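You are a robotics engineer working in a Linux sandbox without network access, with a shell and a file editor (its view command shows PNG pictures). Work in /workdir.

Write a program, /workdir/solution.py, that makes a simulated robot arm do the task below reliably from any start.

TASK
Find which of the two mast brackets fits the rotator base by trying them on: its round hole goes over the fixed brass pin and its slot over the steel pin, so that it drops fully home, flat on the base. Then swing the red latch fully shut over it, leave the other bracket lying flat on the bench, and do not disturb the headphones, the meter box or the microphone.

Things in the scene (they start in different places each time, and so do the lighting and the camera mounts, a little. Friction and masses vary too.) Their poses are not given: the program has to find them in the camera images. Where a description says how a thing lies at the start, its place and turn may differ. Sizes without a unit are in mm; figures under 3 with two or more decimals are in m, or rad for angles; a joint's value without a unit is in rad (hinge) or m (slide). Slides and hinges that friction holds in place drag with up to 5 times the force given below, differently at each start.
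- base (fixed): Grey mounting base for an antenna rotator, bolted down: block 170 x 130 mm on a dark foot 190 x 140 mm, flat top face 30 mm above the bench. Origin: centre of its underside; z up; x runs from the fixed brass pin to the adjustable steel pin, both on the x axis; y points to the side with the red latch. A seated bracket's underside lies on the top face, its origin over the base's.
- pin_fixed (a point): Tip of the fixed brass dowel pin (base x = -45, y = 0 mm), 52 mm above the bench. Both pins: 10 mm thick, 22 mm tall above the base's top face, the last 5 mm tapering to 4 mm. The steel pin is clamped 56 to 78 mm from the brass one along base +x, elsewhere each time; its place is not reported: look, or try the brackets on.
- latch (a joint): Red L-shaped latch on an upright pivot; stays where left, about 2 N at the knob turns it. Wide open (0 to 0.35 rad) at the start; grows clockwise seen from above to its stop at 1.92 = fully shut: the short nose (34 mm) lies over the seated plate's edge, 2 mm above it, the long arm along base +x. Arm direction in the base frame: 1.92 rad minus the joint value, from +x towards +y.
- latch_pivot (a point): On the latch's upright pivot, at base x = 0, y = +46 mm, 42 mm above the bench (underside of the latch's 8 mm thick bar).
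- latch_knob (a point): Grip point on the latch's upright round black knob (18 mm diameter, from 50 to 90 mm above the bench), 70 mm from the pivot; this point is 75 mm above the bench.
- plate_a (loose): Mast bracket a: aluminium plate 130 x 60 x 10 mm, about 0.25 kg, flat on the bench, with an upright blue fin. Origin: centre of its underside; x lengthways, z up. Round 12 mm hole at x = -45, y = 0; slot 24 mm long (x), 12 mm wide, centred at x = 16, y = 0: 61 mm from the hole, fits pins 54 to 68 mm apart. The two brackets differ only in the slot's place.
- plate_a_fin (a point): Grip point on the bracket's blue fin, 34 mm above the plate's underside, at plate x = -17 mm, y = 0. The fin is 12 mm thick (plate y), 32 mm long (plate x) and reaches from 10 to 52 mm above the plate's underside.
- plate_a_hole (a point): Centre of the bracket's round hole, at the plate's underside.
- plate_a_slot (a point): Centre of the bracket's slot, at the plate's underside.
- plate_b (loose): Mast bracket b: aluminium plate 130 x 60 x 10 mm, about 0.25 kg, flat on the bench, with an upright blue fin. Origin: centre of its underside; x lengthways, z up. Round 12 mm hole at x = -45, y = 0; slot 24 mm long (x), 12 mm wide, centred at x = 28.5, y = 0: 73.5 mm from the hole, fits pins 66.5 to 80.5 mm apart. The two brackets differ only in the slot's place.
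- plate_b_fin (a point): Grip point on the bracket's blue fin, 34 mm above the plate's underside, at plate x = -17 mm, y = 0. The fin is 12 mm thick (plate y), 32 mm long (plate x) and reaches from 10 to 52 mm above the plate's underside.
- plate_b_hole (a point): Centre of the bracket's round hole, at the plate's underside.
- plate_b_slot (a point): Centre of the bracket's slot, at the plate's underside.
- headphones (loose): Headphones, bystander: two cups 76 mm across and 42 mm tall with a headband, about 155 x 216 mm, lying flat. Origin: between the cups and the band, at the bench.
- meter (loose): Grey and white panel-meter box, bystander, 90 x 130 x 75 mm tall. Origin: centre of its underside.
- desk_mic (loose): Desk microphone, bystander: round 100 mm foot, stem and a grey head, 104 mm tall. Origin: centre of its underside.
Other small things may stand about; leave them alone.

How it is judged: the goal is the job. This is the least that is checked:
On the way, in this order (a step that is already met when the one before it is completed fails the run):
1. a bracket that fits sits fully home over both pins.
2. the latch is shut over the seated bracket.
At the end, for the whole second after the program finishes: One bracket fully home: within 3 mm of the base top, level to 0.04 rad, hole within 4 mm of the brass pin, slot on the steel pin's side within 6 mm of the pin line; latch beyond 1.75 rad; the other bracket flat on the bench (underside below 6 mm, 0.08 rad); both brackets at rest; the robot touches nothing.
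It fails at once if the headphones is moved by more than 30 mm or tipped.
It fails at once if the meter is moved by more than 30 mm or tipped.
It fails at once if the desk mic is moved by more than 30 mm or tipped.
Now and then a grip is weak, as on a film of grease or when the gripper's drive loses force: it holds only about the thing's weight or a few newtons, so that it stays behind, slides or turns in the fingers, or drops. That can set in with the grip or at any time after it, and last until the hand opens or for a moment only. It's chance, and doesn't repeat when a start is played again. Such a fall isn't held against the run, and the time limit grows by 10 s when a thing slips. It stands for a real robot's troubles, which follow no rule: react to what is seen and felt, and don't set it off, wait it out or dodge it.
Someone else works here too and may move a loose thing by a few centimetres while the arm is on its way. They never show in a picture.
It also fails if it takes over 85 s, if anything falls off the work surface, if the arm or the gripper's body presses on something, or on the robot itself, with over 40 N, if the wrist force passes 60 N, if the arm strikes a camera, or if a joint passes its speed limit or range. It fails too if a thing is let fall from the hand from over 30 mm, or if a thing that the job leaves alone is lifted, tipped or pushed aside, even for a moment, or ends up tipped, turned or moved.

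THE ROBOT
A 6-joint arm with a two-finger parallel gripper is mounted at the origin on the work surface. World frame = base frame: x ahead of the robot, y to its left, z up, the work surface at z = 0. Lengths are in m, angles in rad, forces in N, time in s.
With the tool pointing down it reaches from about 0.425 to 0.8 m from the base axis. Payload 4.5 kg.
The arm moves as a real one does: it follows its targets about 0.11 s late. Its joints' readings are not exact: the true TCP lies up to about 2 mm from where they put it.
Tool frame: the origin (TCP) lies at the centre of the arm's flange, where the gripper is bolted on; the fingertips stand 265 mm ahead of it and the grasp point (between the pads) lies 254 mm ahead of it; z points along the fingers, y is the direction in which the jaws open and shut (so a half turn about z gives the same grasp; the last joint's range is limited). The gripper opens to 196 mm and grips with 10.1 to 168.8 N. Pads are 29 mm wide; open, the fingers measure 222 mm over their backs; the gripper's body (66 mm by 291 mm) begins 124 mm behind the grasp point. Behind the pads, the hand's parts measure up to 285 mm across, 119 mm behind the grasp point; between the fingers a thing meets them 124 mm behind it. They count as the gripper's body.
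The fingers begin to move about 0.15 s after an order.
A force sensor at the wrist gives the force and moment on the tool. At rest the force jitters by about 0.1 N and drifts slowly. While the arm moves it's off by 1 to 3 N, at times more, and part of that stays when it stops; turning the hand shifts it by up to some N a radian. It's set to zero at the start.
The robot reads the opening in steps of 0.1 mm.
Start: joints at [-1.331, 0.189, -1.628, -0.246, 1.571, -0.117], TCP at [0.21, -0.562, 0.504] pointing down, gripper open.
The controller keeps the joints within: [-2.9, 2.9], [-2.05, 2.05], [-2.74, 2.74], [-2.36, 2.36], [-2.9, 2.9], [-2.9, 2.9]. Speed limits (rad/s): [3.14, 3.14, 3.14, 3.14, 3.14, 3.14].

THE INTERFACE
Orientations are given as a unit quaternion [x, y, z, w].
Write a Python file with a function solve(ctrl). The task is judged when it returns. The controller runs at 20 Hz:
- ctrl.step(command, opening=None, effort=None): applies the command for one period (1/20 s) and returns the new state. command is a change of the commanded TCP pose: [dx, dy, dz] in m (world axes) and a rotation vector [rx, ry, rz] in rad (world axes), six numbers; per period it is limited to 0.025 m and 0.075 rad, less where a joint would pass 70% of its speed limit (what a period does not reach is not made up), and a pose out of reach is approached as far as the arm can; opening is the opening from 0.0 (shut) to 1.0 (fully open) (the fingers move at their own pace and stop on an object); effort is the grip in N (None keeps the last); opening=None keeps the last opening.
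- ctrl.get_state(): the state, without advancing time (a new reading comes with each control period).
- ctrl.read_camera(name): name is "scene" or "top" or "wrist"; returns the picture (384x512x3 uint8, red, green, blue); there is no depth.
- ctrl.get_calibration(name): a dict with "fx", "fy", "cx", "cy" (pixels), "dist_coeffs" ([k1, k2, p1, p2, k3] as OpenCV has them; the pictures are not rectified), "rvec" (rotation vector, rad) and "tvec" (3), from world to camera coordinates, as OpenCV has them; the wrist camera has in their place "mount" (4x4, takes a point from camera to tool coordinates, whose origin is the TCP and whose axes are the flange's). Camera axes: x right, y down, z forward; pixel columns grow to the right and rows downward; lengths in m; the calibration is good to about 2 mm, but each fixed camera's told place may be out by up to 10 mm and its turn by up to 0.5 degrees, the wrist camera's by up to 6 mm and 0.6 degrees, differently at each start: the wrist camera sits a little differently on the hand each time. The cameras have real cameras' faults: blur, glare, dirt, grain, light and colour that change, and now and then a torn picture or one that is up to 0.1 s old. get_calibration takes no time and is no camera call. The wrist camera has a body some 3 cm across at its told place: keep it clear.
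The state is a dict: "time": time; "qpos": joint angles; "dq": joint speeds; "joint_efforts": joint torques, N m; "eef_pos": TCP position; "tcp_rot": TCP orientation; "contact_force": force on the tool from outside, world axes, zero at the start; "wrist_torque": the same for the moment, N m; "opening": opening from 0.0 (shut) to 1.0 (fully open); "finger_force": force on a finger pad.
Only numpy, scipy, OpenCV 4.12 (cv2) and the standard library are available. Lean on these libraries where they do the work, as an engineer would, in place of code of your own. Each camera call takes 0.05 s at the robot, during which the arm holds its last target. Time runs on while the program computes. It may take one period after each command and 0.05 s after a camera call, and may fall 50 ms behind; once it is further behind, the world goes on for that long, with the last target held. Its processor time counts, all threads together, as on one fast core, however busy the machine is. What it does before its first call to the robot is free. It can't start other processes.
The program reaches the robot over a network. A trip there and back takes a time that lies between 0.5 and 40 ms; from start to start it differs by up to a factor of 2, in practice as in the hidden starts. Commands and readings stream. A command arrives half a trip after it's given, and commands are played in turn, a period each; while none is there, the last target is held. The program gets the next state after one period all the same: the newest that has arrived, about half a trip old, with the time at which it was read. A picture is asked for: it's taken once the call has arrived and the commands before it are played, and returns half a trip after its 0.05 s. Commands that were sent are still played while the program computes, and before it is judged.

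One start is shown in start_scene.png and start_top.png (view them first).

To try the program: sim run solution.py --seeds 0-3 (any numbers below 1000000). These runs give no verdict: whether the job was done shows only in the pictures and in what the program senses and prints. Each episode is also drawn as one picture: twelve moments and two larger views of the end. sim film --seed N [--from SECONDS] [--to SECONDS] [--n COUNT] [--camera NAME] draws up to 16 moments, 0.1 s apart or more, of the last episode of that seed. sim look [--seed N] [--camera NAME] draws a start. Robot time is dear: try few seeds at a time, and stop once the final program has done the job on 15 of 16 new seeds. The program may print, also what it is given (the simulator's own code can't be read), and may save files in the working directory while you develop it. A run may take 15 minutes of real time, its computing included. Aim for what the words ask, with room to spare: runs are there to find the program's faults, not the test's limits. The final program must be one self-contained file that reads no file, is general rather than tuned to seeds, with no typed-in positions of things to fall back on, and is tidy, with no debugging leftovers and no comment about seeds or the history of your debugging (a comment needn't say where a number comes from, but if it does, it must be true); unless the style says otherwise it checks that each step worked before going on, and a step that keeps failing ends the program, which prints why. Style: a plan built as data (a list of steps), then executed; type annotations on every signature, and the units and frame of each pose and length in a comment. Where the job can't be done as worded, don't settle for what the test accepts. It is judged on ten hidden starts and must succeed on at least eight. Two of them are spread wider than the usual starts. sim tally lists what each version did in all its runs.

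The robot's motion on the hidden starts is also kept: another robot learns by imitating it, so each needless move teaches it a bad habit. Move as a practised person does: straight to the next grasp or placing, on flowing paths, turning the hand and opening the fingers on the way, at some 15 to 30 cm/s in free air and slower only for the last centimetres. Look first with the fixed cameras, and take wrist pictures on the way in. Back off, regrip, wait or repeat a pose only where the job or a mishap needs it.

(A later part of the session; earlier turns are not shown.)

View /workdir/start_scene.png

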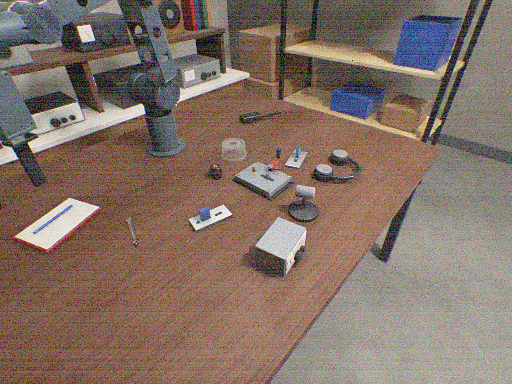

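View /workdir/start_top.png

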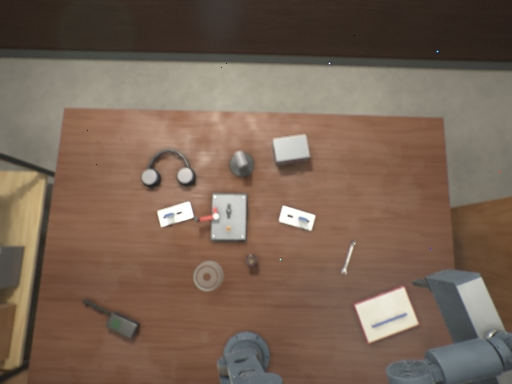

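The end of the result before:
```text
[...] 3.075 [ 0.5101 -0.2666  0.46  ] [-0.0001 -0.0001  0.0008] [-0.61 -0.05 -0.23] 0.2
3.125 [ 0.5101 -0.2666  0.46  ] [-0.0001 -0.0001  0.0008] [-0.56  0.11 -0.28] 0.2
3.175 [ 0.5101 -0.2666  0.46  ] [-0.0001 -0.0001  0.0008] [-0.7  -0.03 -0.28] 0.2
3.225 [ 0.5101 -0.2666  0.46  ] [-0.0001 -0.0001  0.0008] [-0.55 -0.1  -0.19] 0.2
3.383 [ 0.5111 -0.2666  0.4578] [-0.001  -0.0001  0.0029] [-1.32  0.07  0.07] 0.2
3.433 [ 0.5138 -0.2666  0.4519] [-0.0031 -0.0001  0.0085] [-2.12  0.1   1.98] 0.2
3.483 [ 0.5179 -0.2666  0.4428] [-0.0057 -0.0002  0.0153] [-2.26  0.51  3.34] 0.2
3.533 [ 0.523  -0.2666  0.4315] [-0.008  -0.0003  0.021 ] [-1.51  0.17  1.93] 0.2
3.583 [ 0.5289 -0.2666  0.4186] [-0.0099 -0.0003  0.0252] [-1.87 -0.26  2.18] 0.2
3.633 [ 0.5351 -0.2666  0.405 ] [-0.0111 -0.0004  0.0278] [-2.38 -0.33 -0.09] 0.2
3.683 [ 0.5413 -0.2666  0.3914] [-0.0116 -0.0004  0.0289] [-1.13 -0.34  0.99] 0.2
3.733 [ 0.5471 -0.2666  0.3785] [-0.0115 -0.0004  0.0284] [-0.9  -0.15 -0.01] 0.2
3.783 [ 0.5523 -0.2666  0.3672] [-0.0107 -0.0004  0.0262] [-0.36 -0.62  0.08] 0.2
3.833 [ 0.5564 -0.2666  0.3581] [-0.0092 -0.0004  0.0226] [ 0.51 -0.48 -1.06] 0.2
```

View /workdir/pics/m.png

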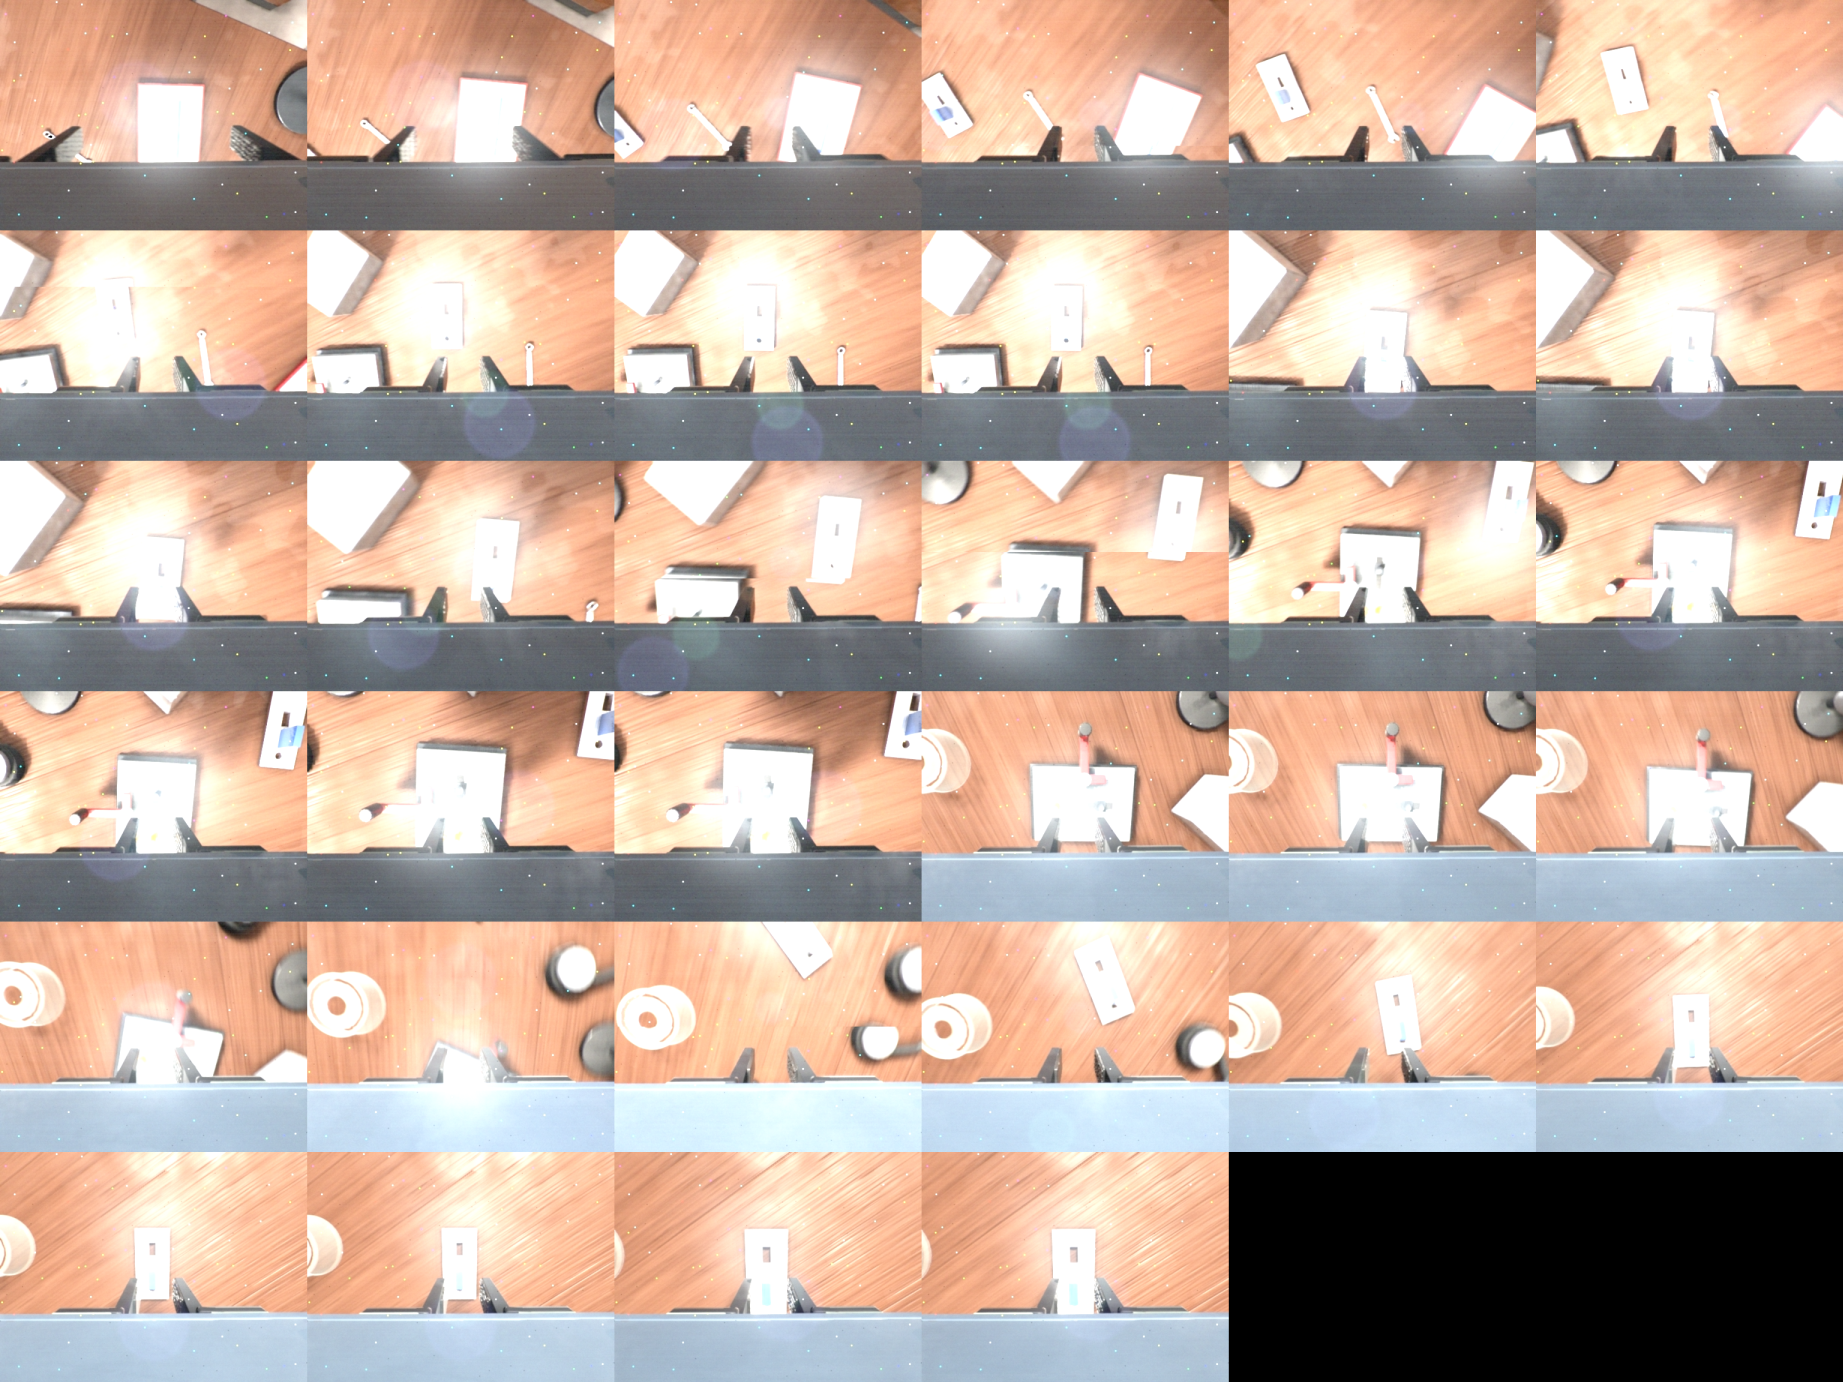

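```bash
cd /workdir; python3 -c "
import pickle,cv2,numpy as np
cal,log,pics=pickle.load(open('data/probe1.pkl','rb'))
w=[cv2.resize(pics[i][1][40:290,110:410,::-1],None,fx=2,fy=2,interpolation=cv2.INTER_CUBIC) for i in (14,16,23,25,27,38)]
cv2.imwrite('pics/m.png',np.vstack([np.hstack(w[i:i+3]) for i in range(0,len(w),3)]))
"; for s in $(seq 1 12); do sim look --seed $s --camera wrist; done >/dev/null;  python3 -c "
import cv2,numpy as np
c=[cv2.imread(f'pics/look_{i}.png') for i in range(18,30)]
cv2.imwrite('pics/m2.png',np.vstack([np.hstack(c[i:i+4]) for i in range(0,12,4)]))"
```

View /workdir/pics/m.png

View /workdir/pics/m2.png

View /workdir/pics/film_2_0.png

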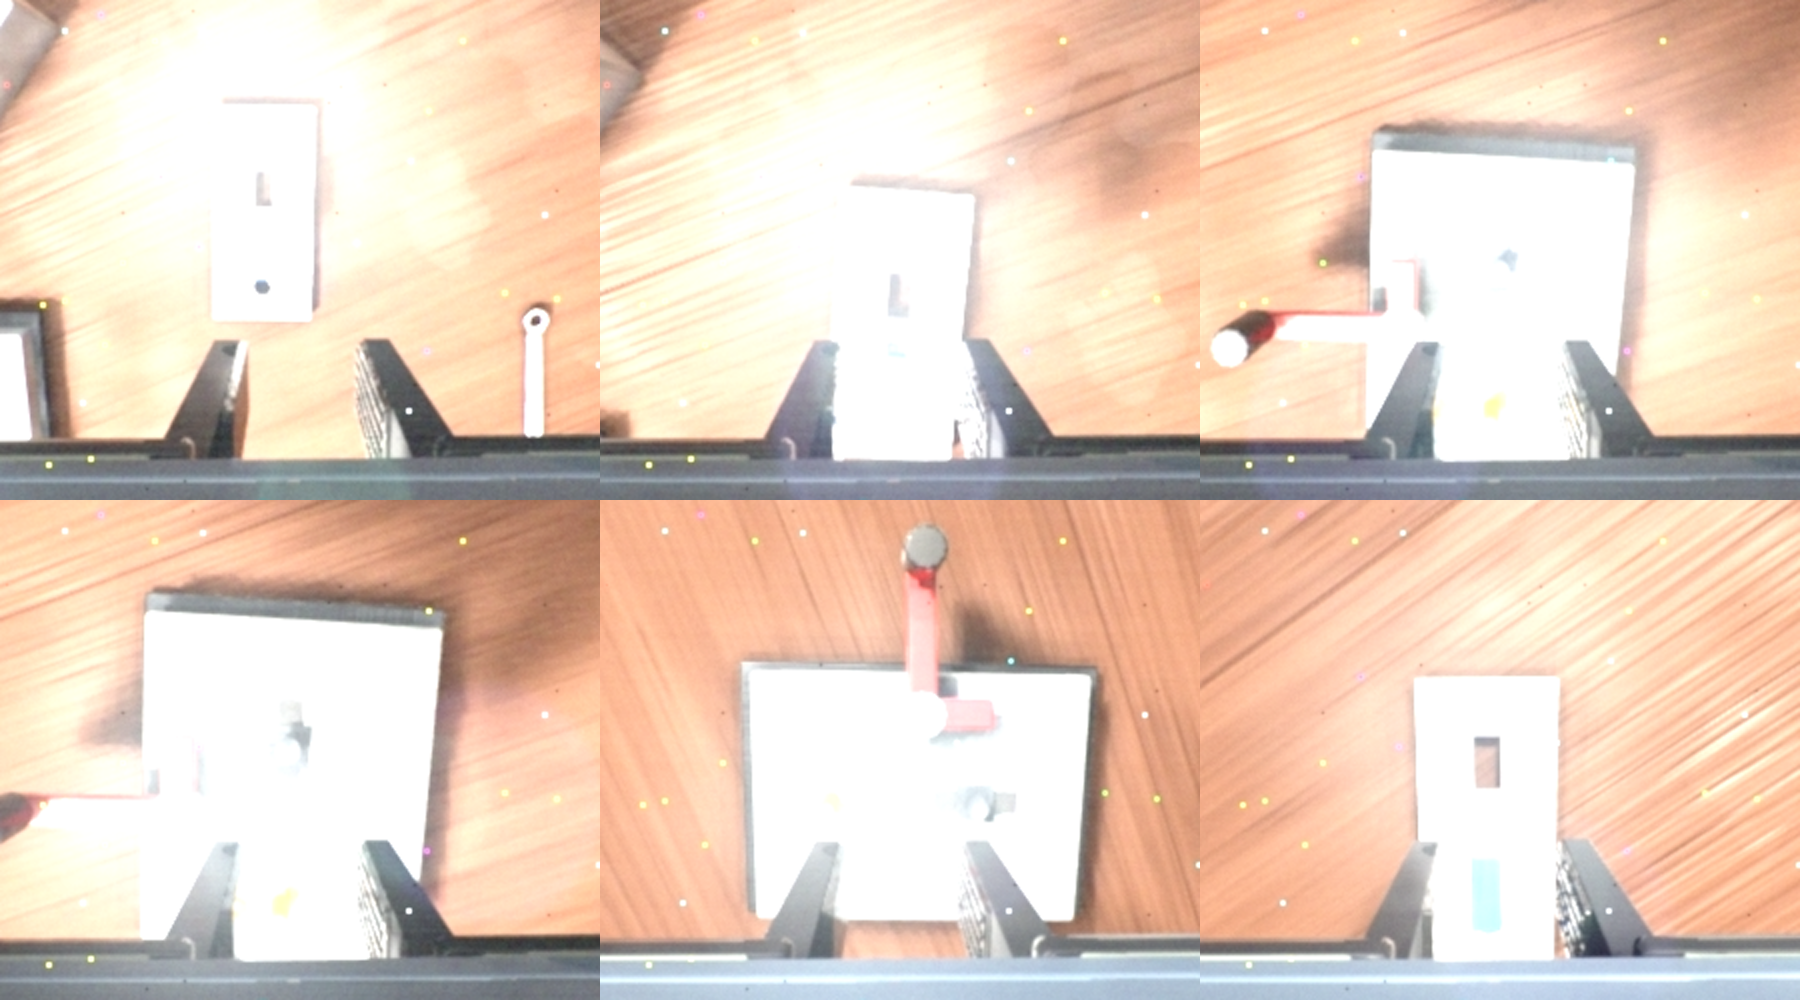

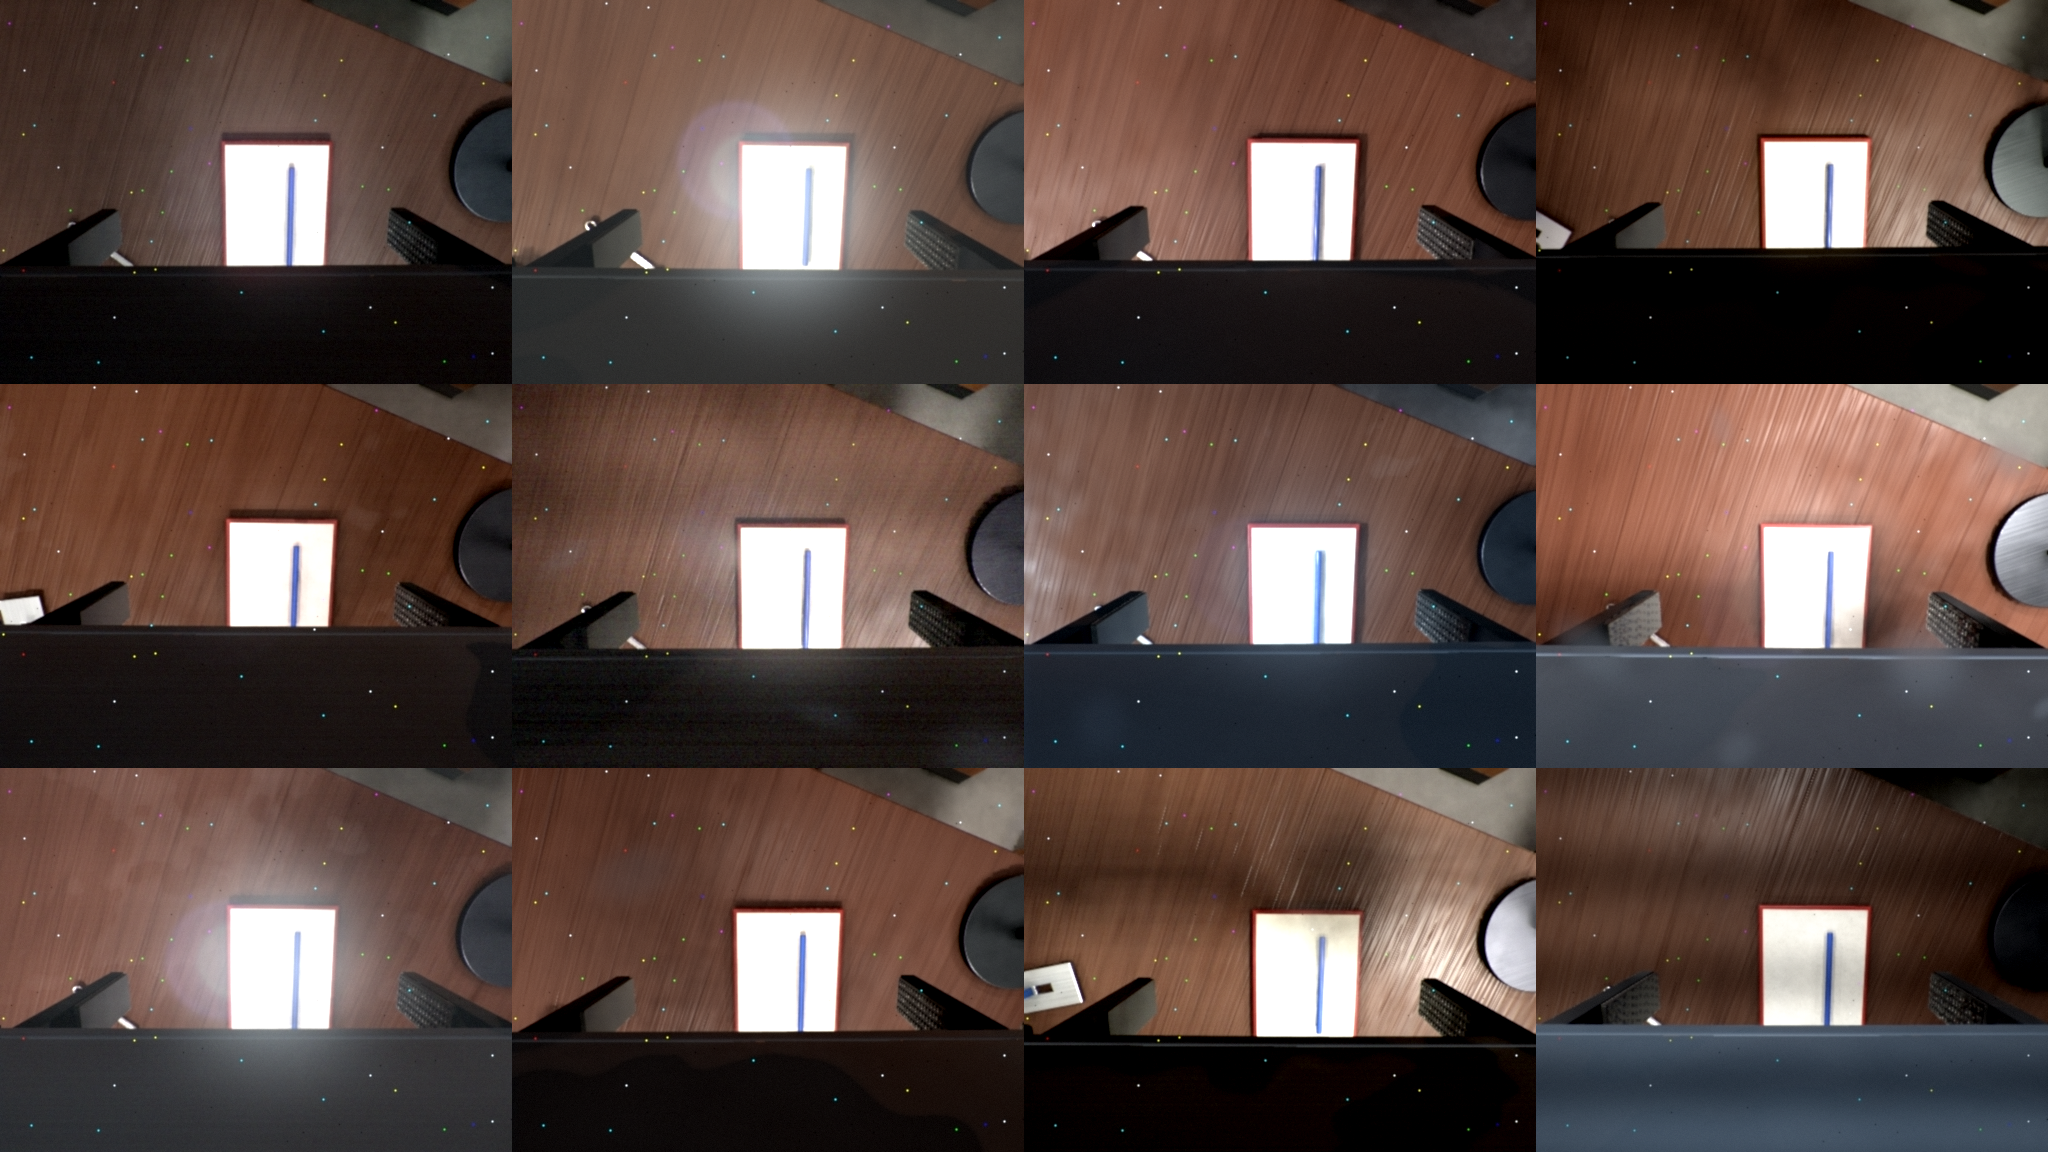

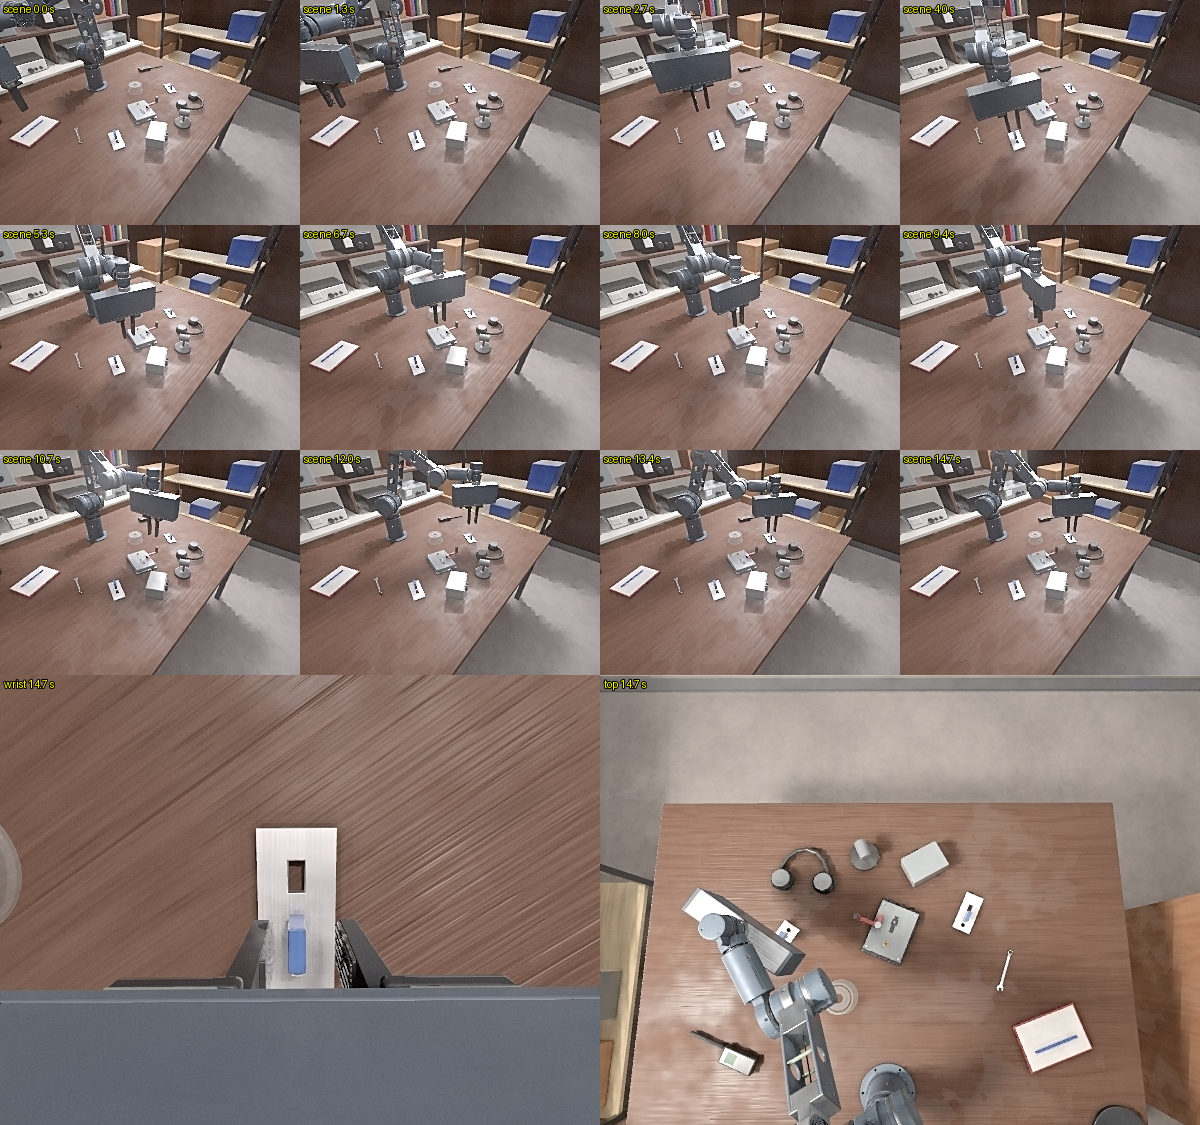

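```bash
cd /workdir; sim film --seed 0 --from 7.4 --to 9.7 --n 2 --camera wrist; ls -t pics | head -2; python3 -c "
import cv2,glob,os
f=max(glob.glob('pics/film*'),key=os.path.getmtime);m=cv2.imread(f);print(m.shape);cv2.imwrite('pics/m.png',cv2.resize(m,None,fx=1800/m.shape[1],fy=1800/m.shape[1],interpolation=cv2.INTER_CUBIC))"
```

View /workdir/pics/m.png

```text
picture: /workdir/pics/part_0_0.png
part_0_0.png
m2.png
(1125, 1200, 3)
```

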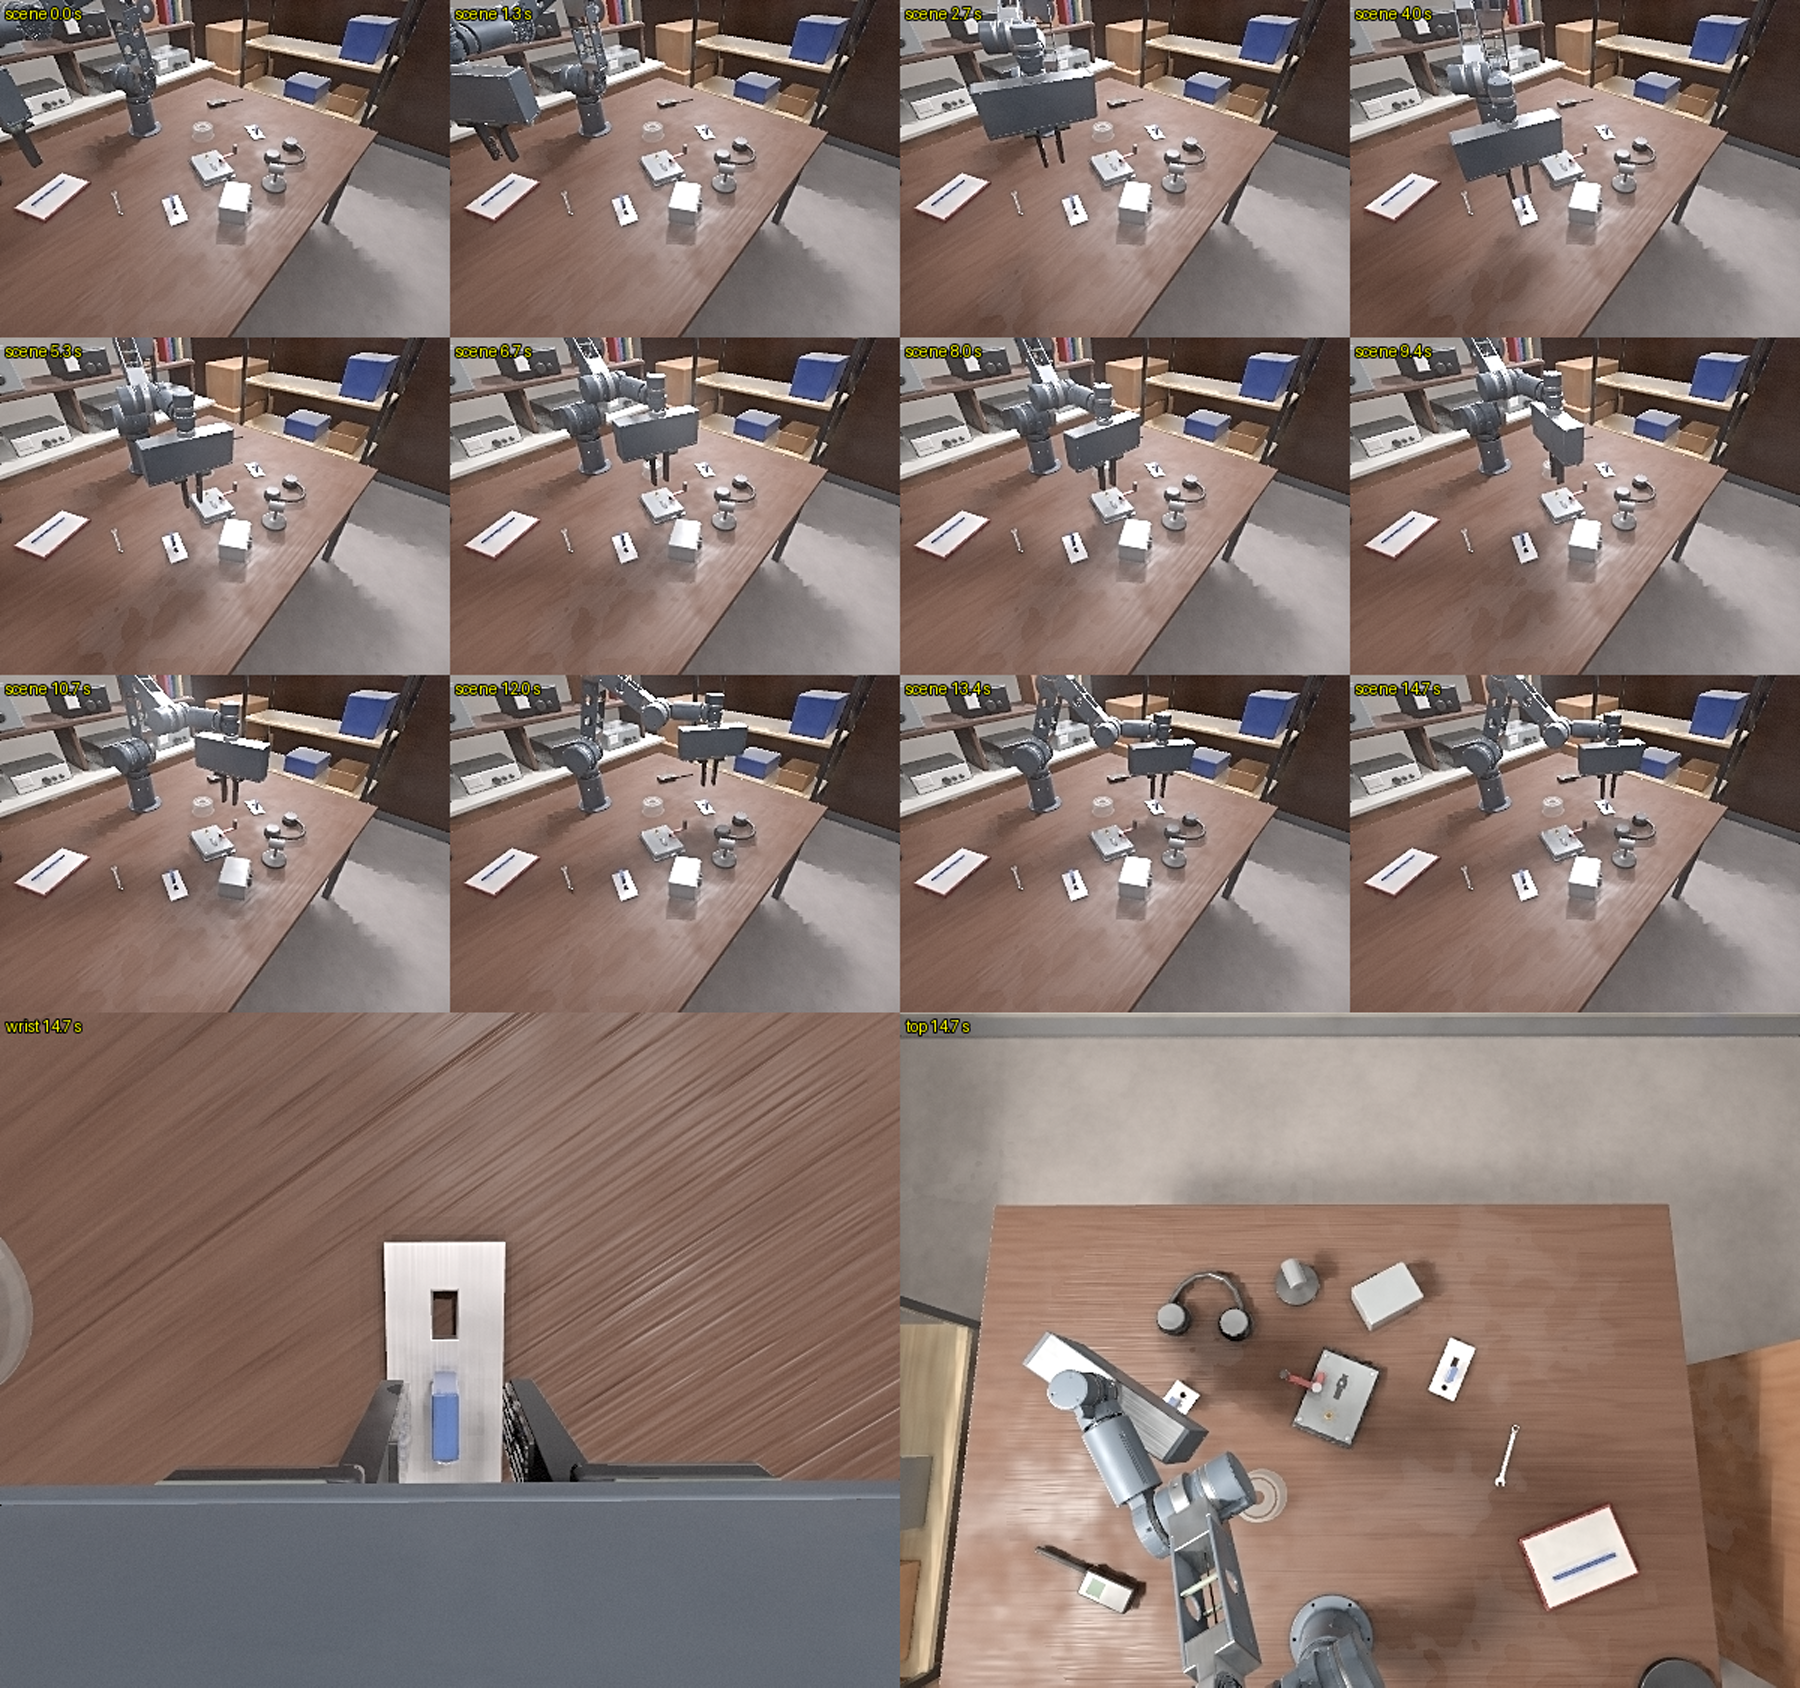

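```bash
cd /workdir; python3 -c "
import cv2
m=cv2.imread('pics/part_0_0.png');print(m.shape);cv2.imwrite('pics/m.png',cv2.resize(m,None,fx=1900/m.shape[1],fy=1900/m.shape[1],interpolation=cv2.INTER_CUBIC))"
for s in $(seq 12 59); do f=$(sim look --seed $s --camera top | cut -d' ' -f2); mv $f data/look_top_$s.png; done; for s in $(seq 0 59); do f=$(sim look --seed $s --camera scene | cut -d' ' -f2); mv $f data/look_scene_$s.png; done; ls data | wc -l
```

View /workdir/pics/m.png

```text
(450, 1200, 3)
121
```

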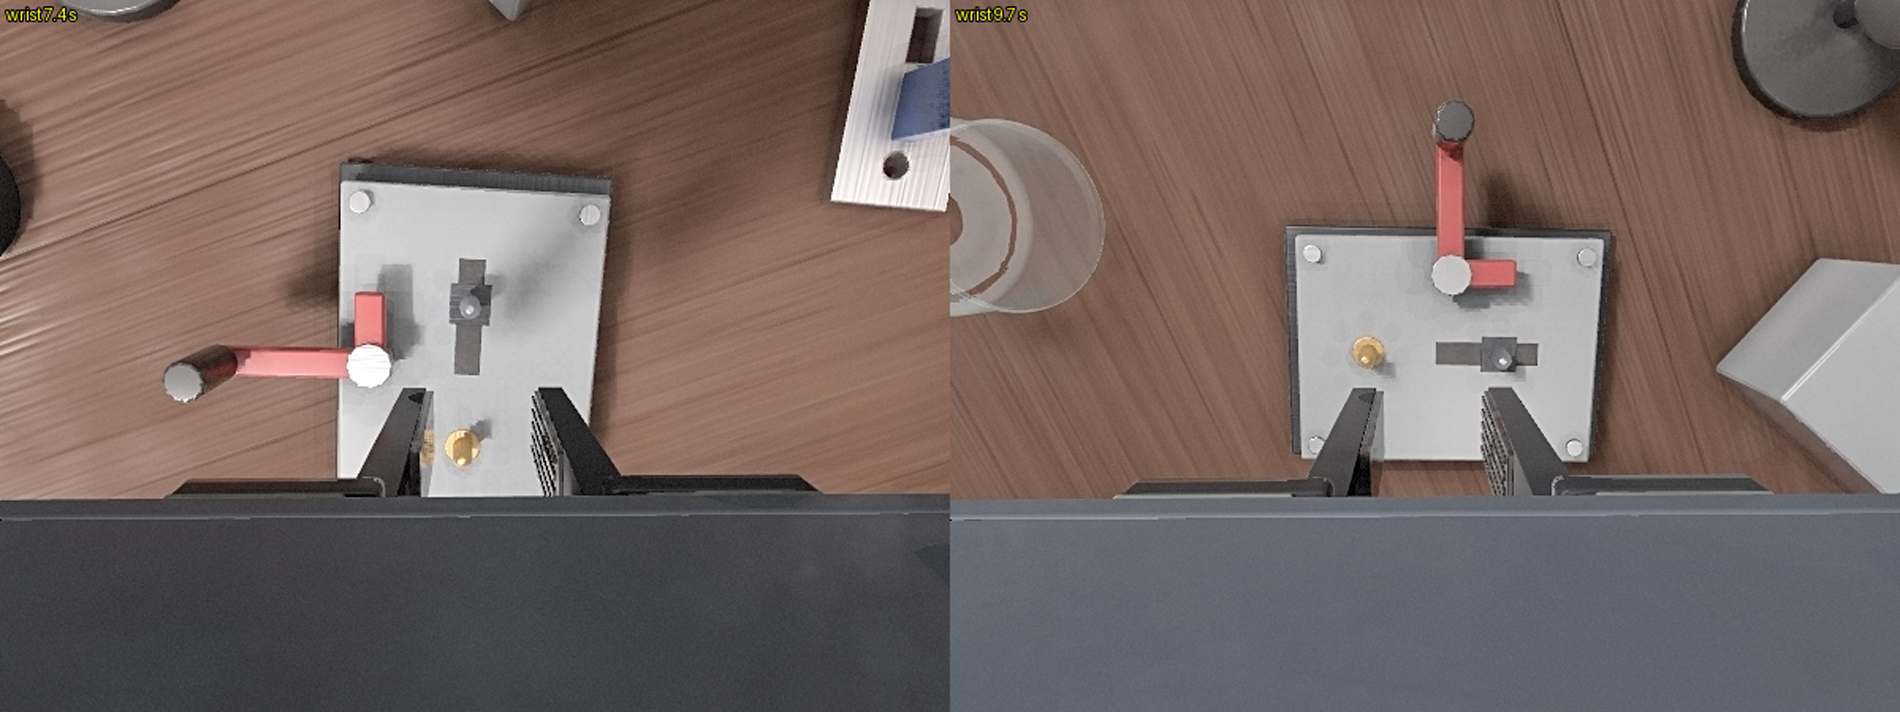

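```bash
cd /workdir; python3 -c "
import cv2,numpy as np
c=[cv2.imread(f'data/look_top_{i}.png')[100:310,100:390] for i in range(12,60)]
cv2.imwrite('pics/m.png',np.vstack([np.hstack(c[i:i+6]) for i in range(0,48,6)]))
c=[cv2.imread(f'data/look_scene_{i}.png')[100:300,110:400] for i in range(12,60)]
cv2.imwrite('pics/m2.png',np.vstack([np.hstack(c[i:i+6]) for i in range(0,48,6)]))"
```

View /workdir/pics/m.png

View /workdir/pics/m2.png

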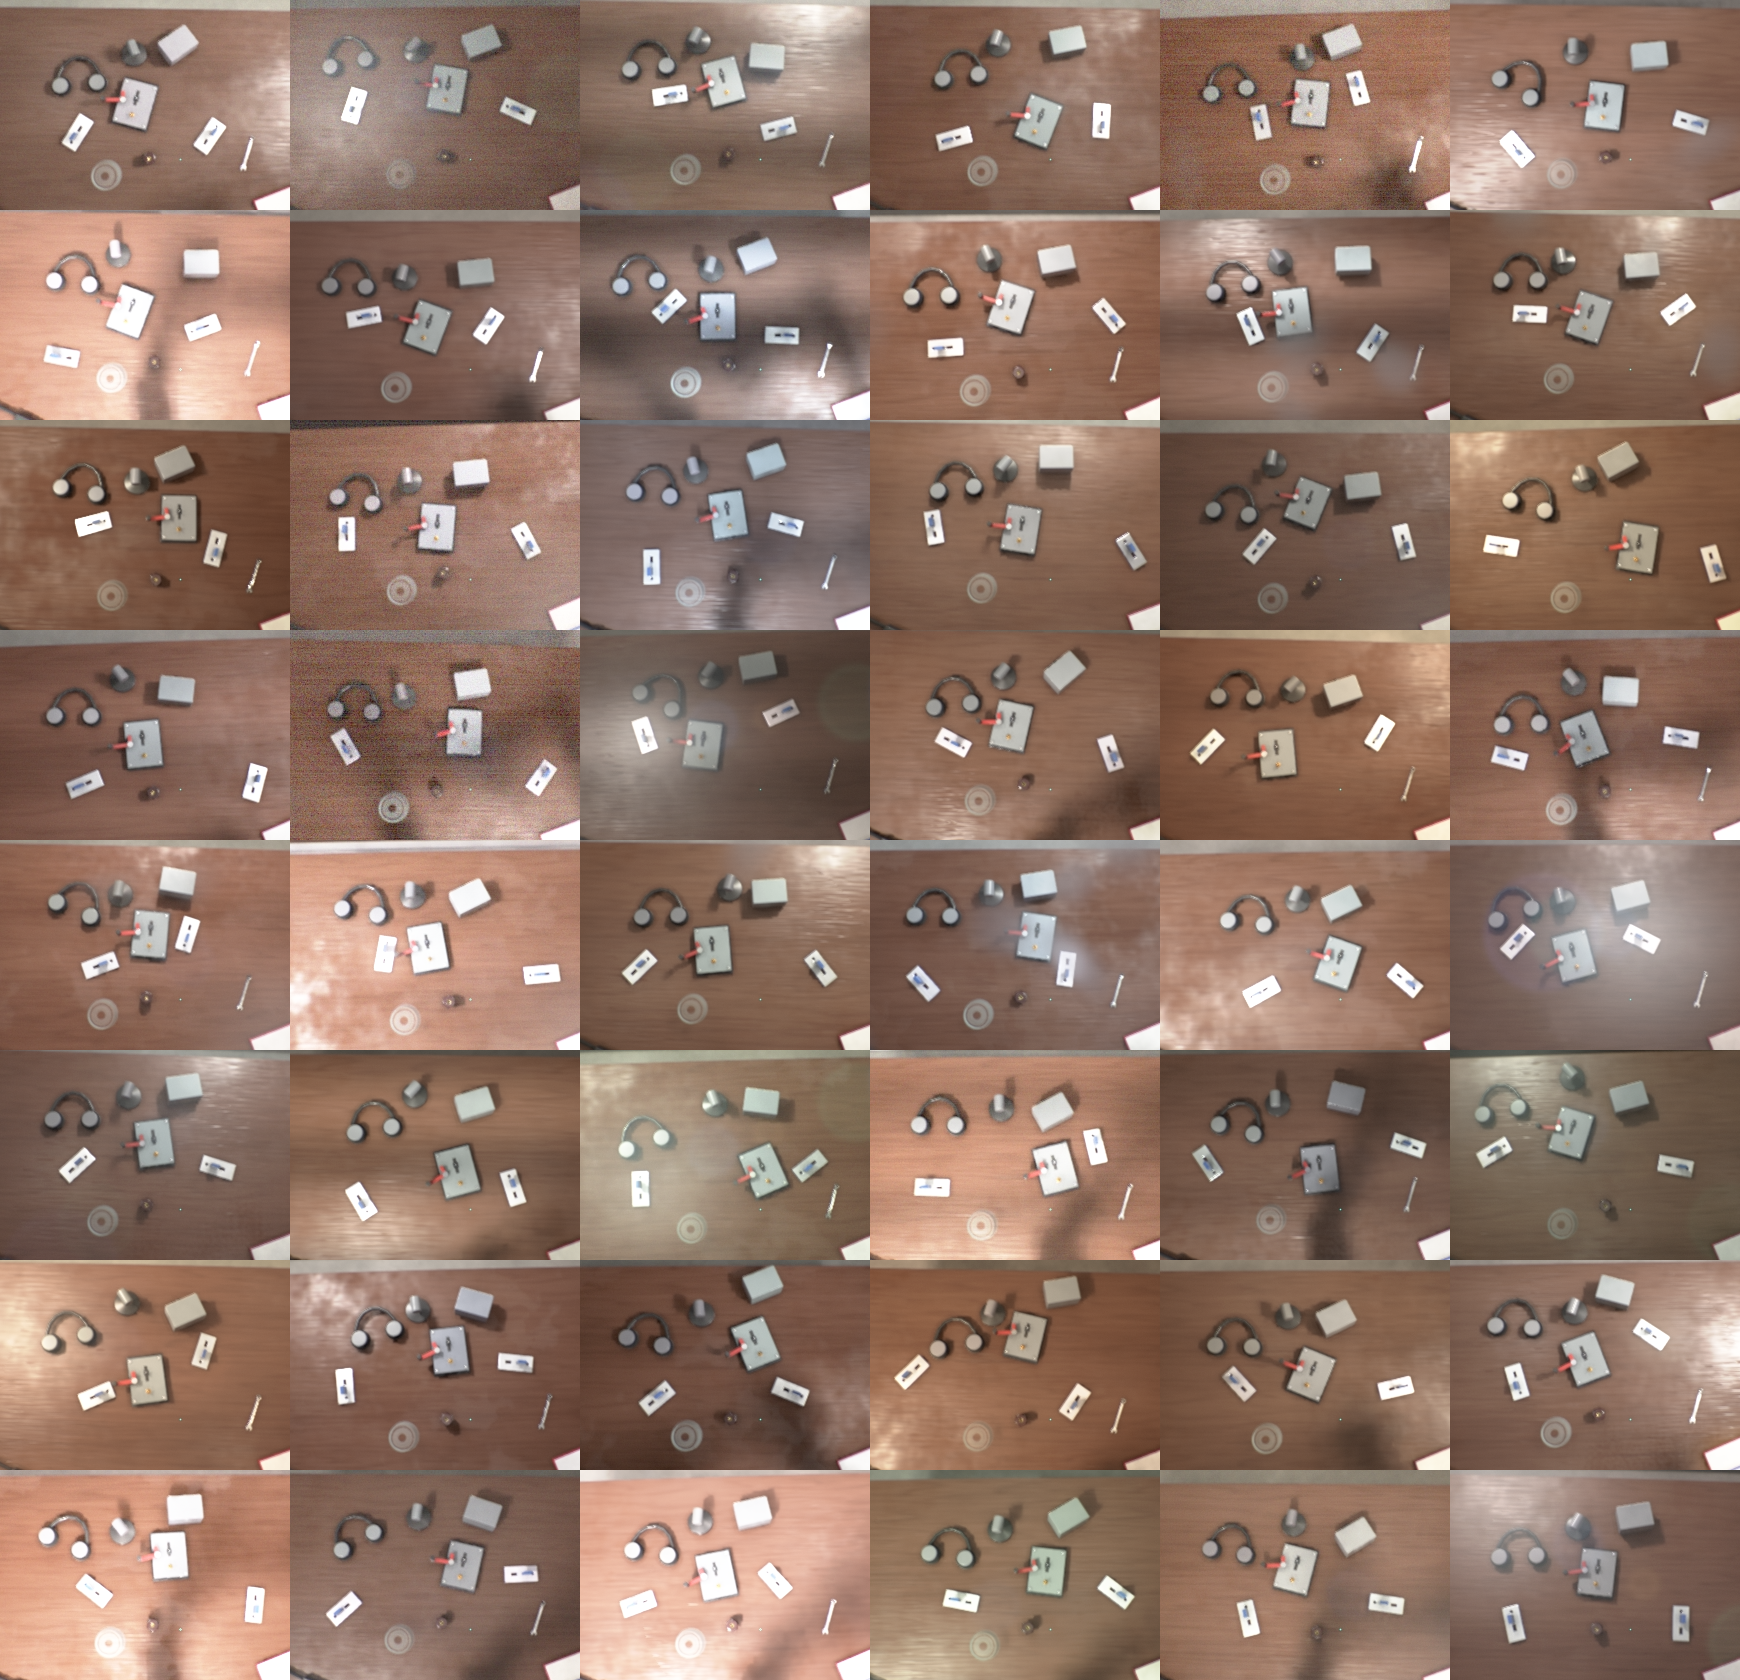

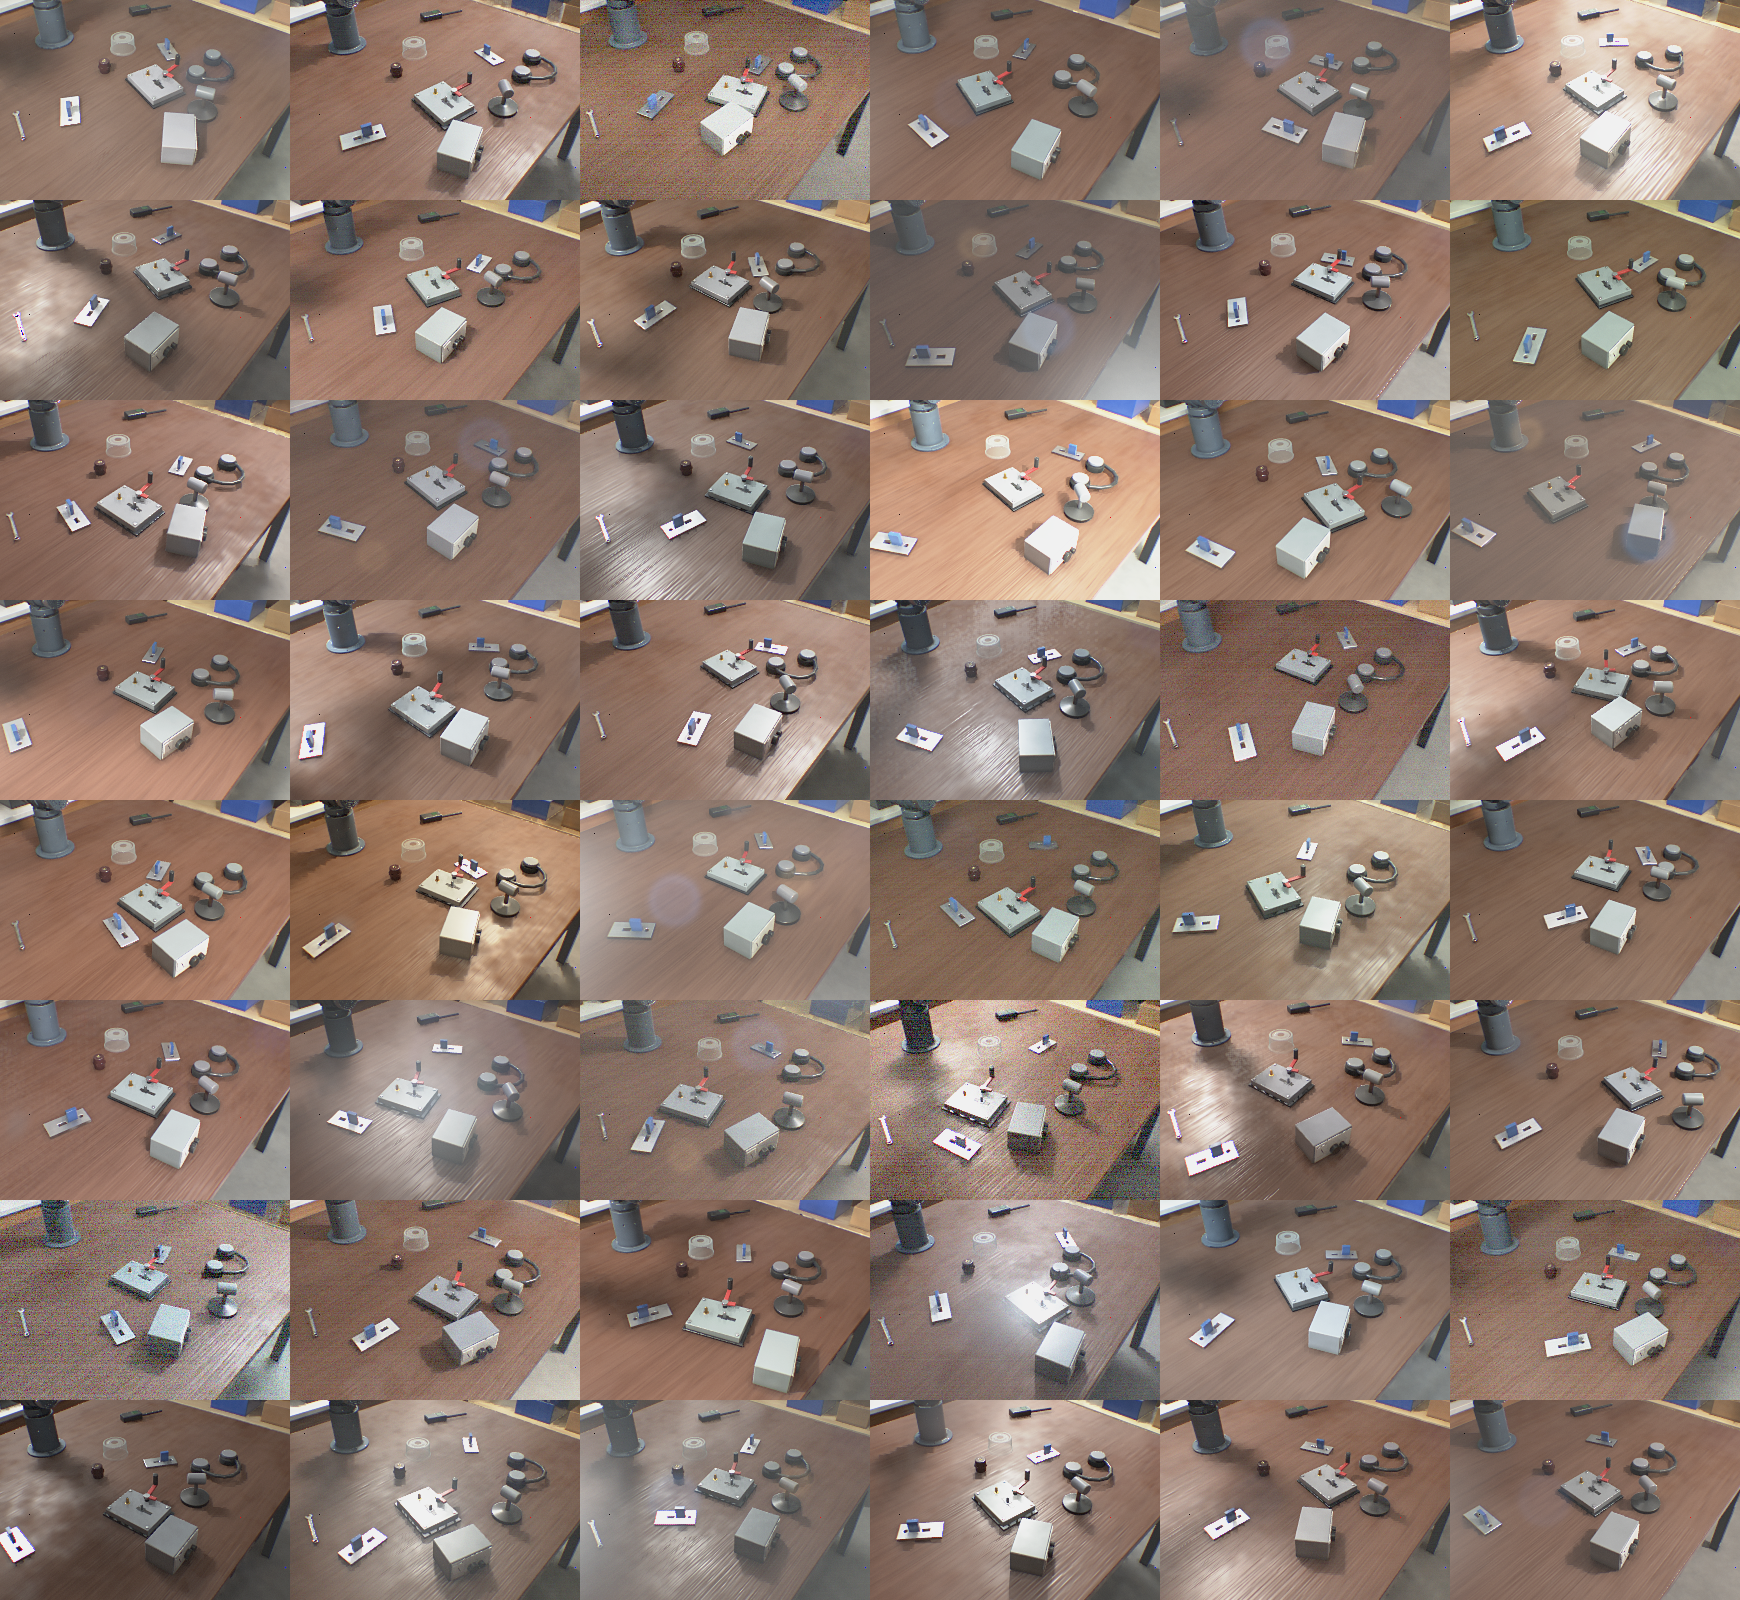

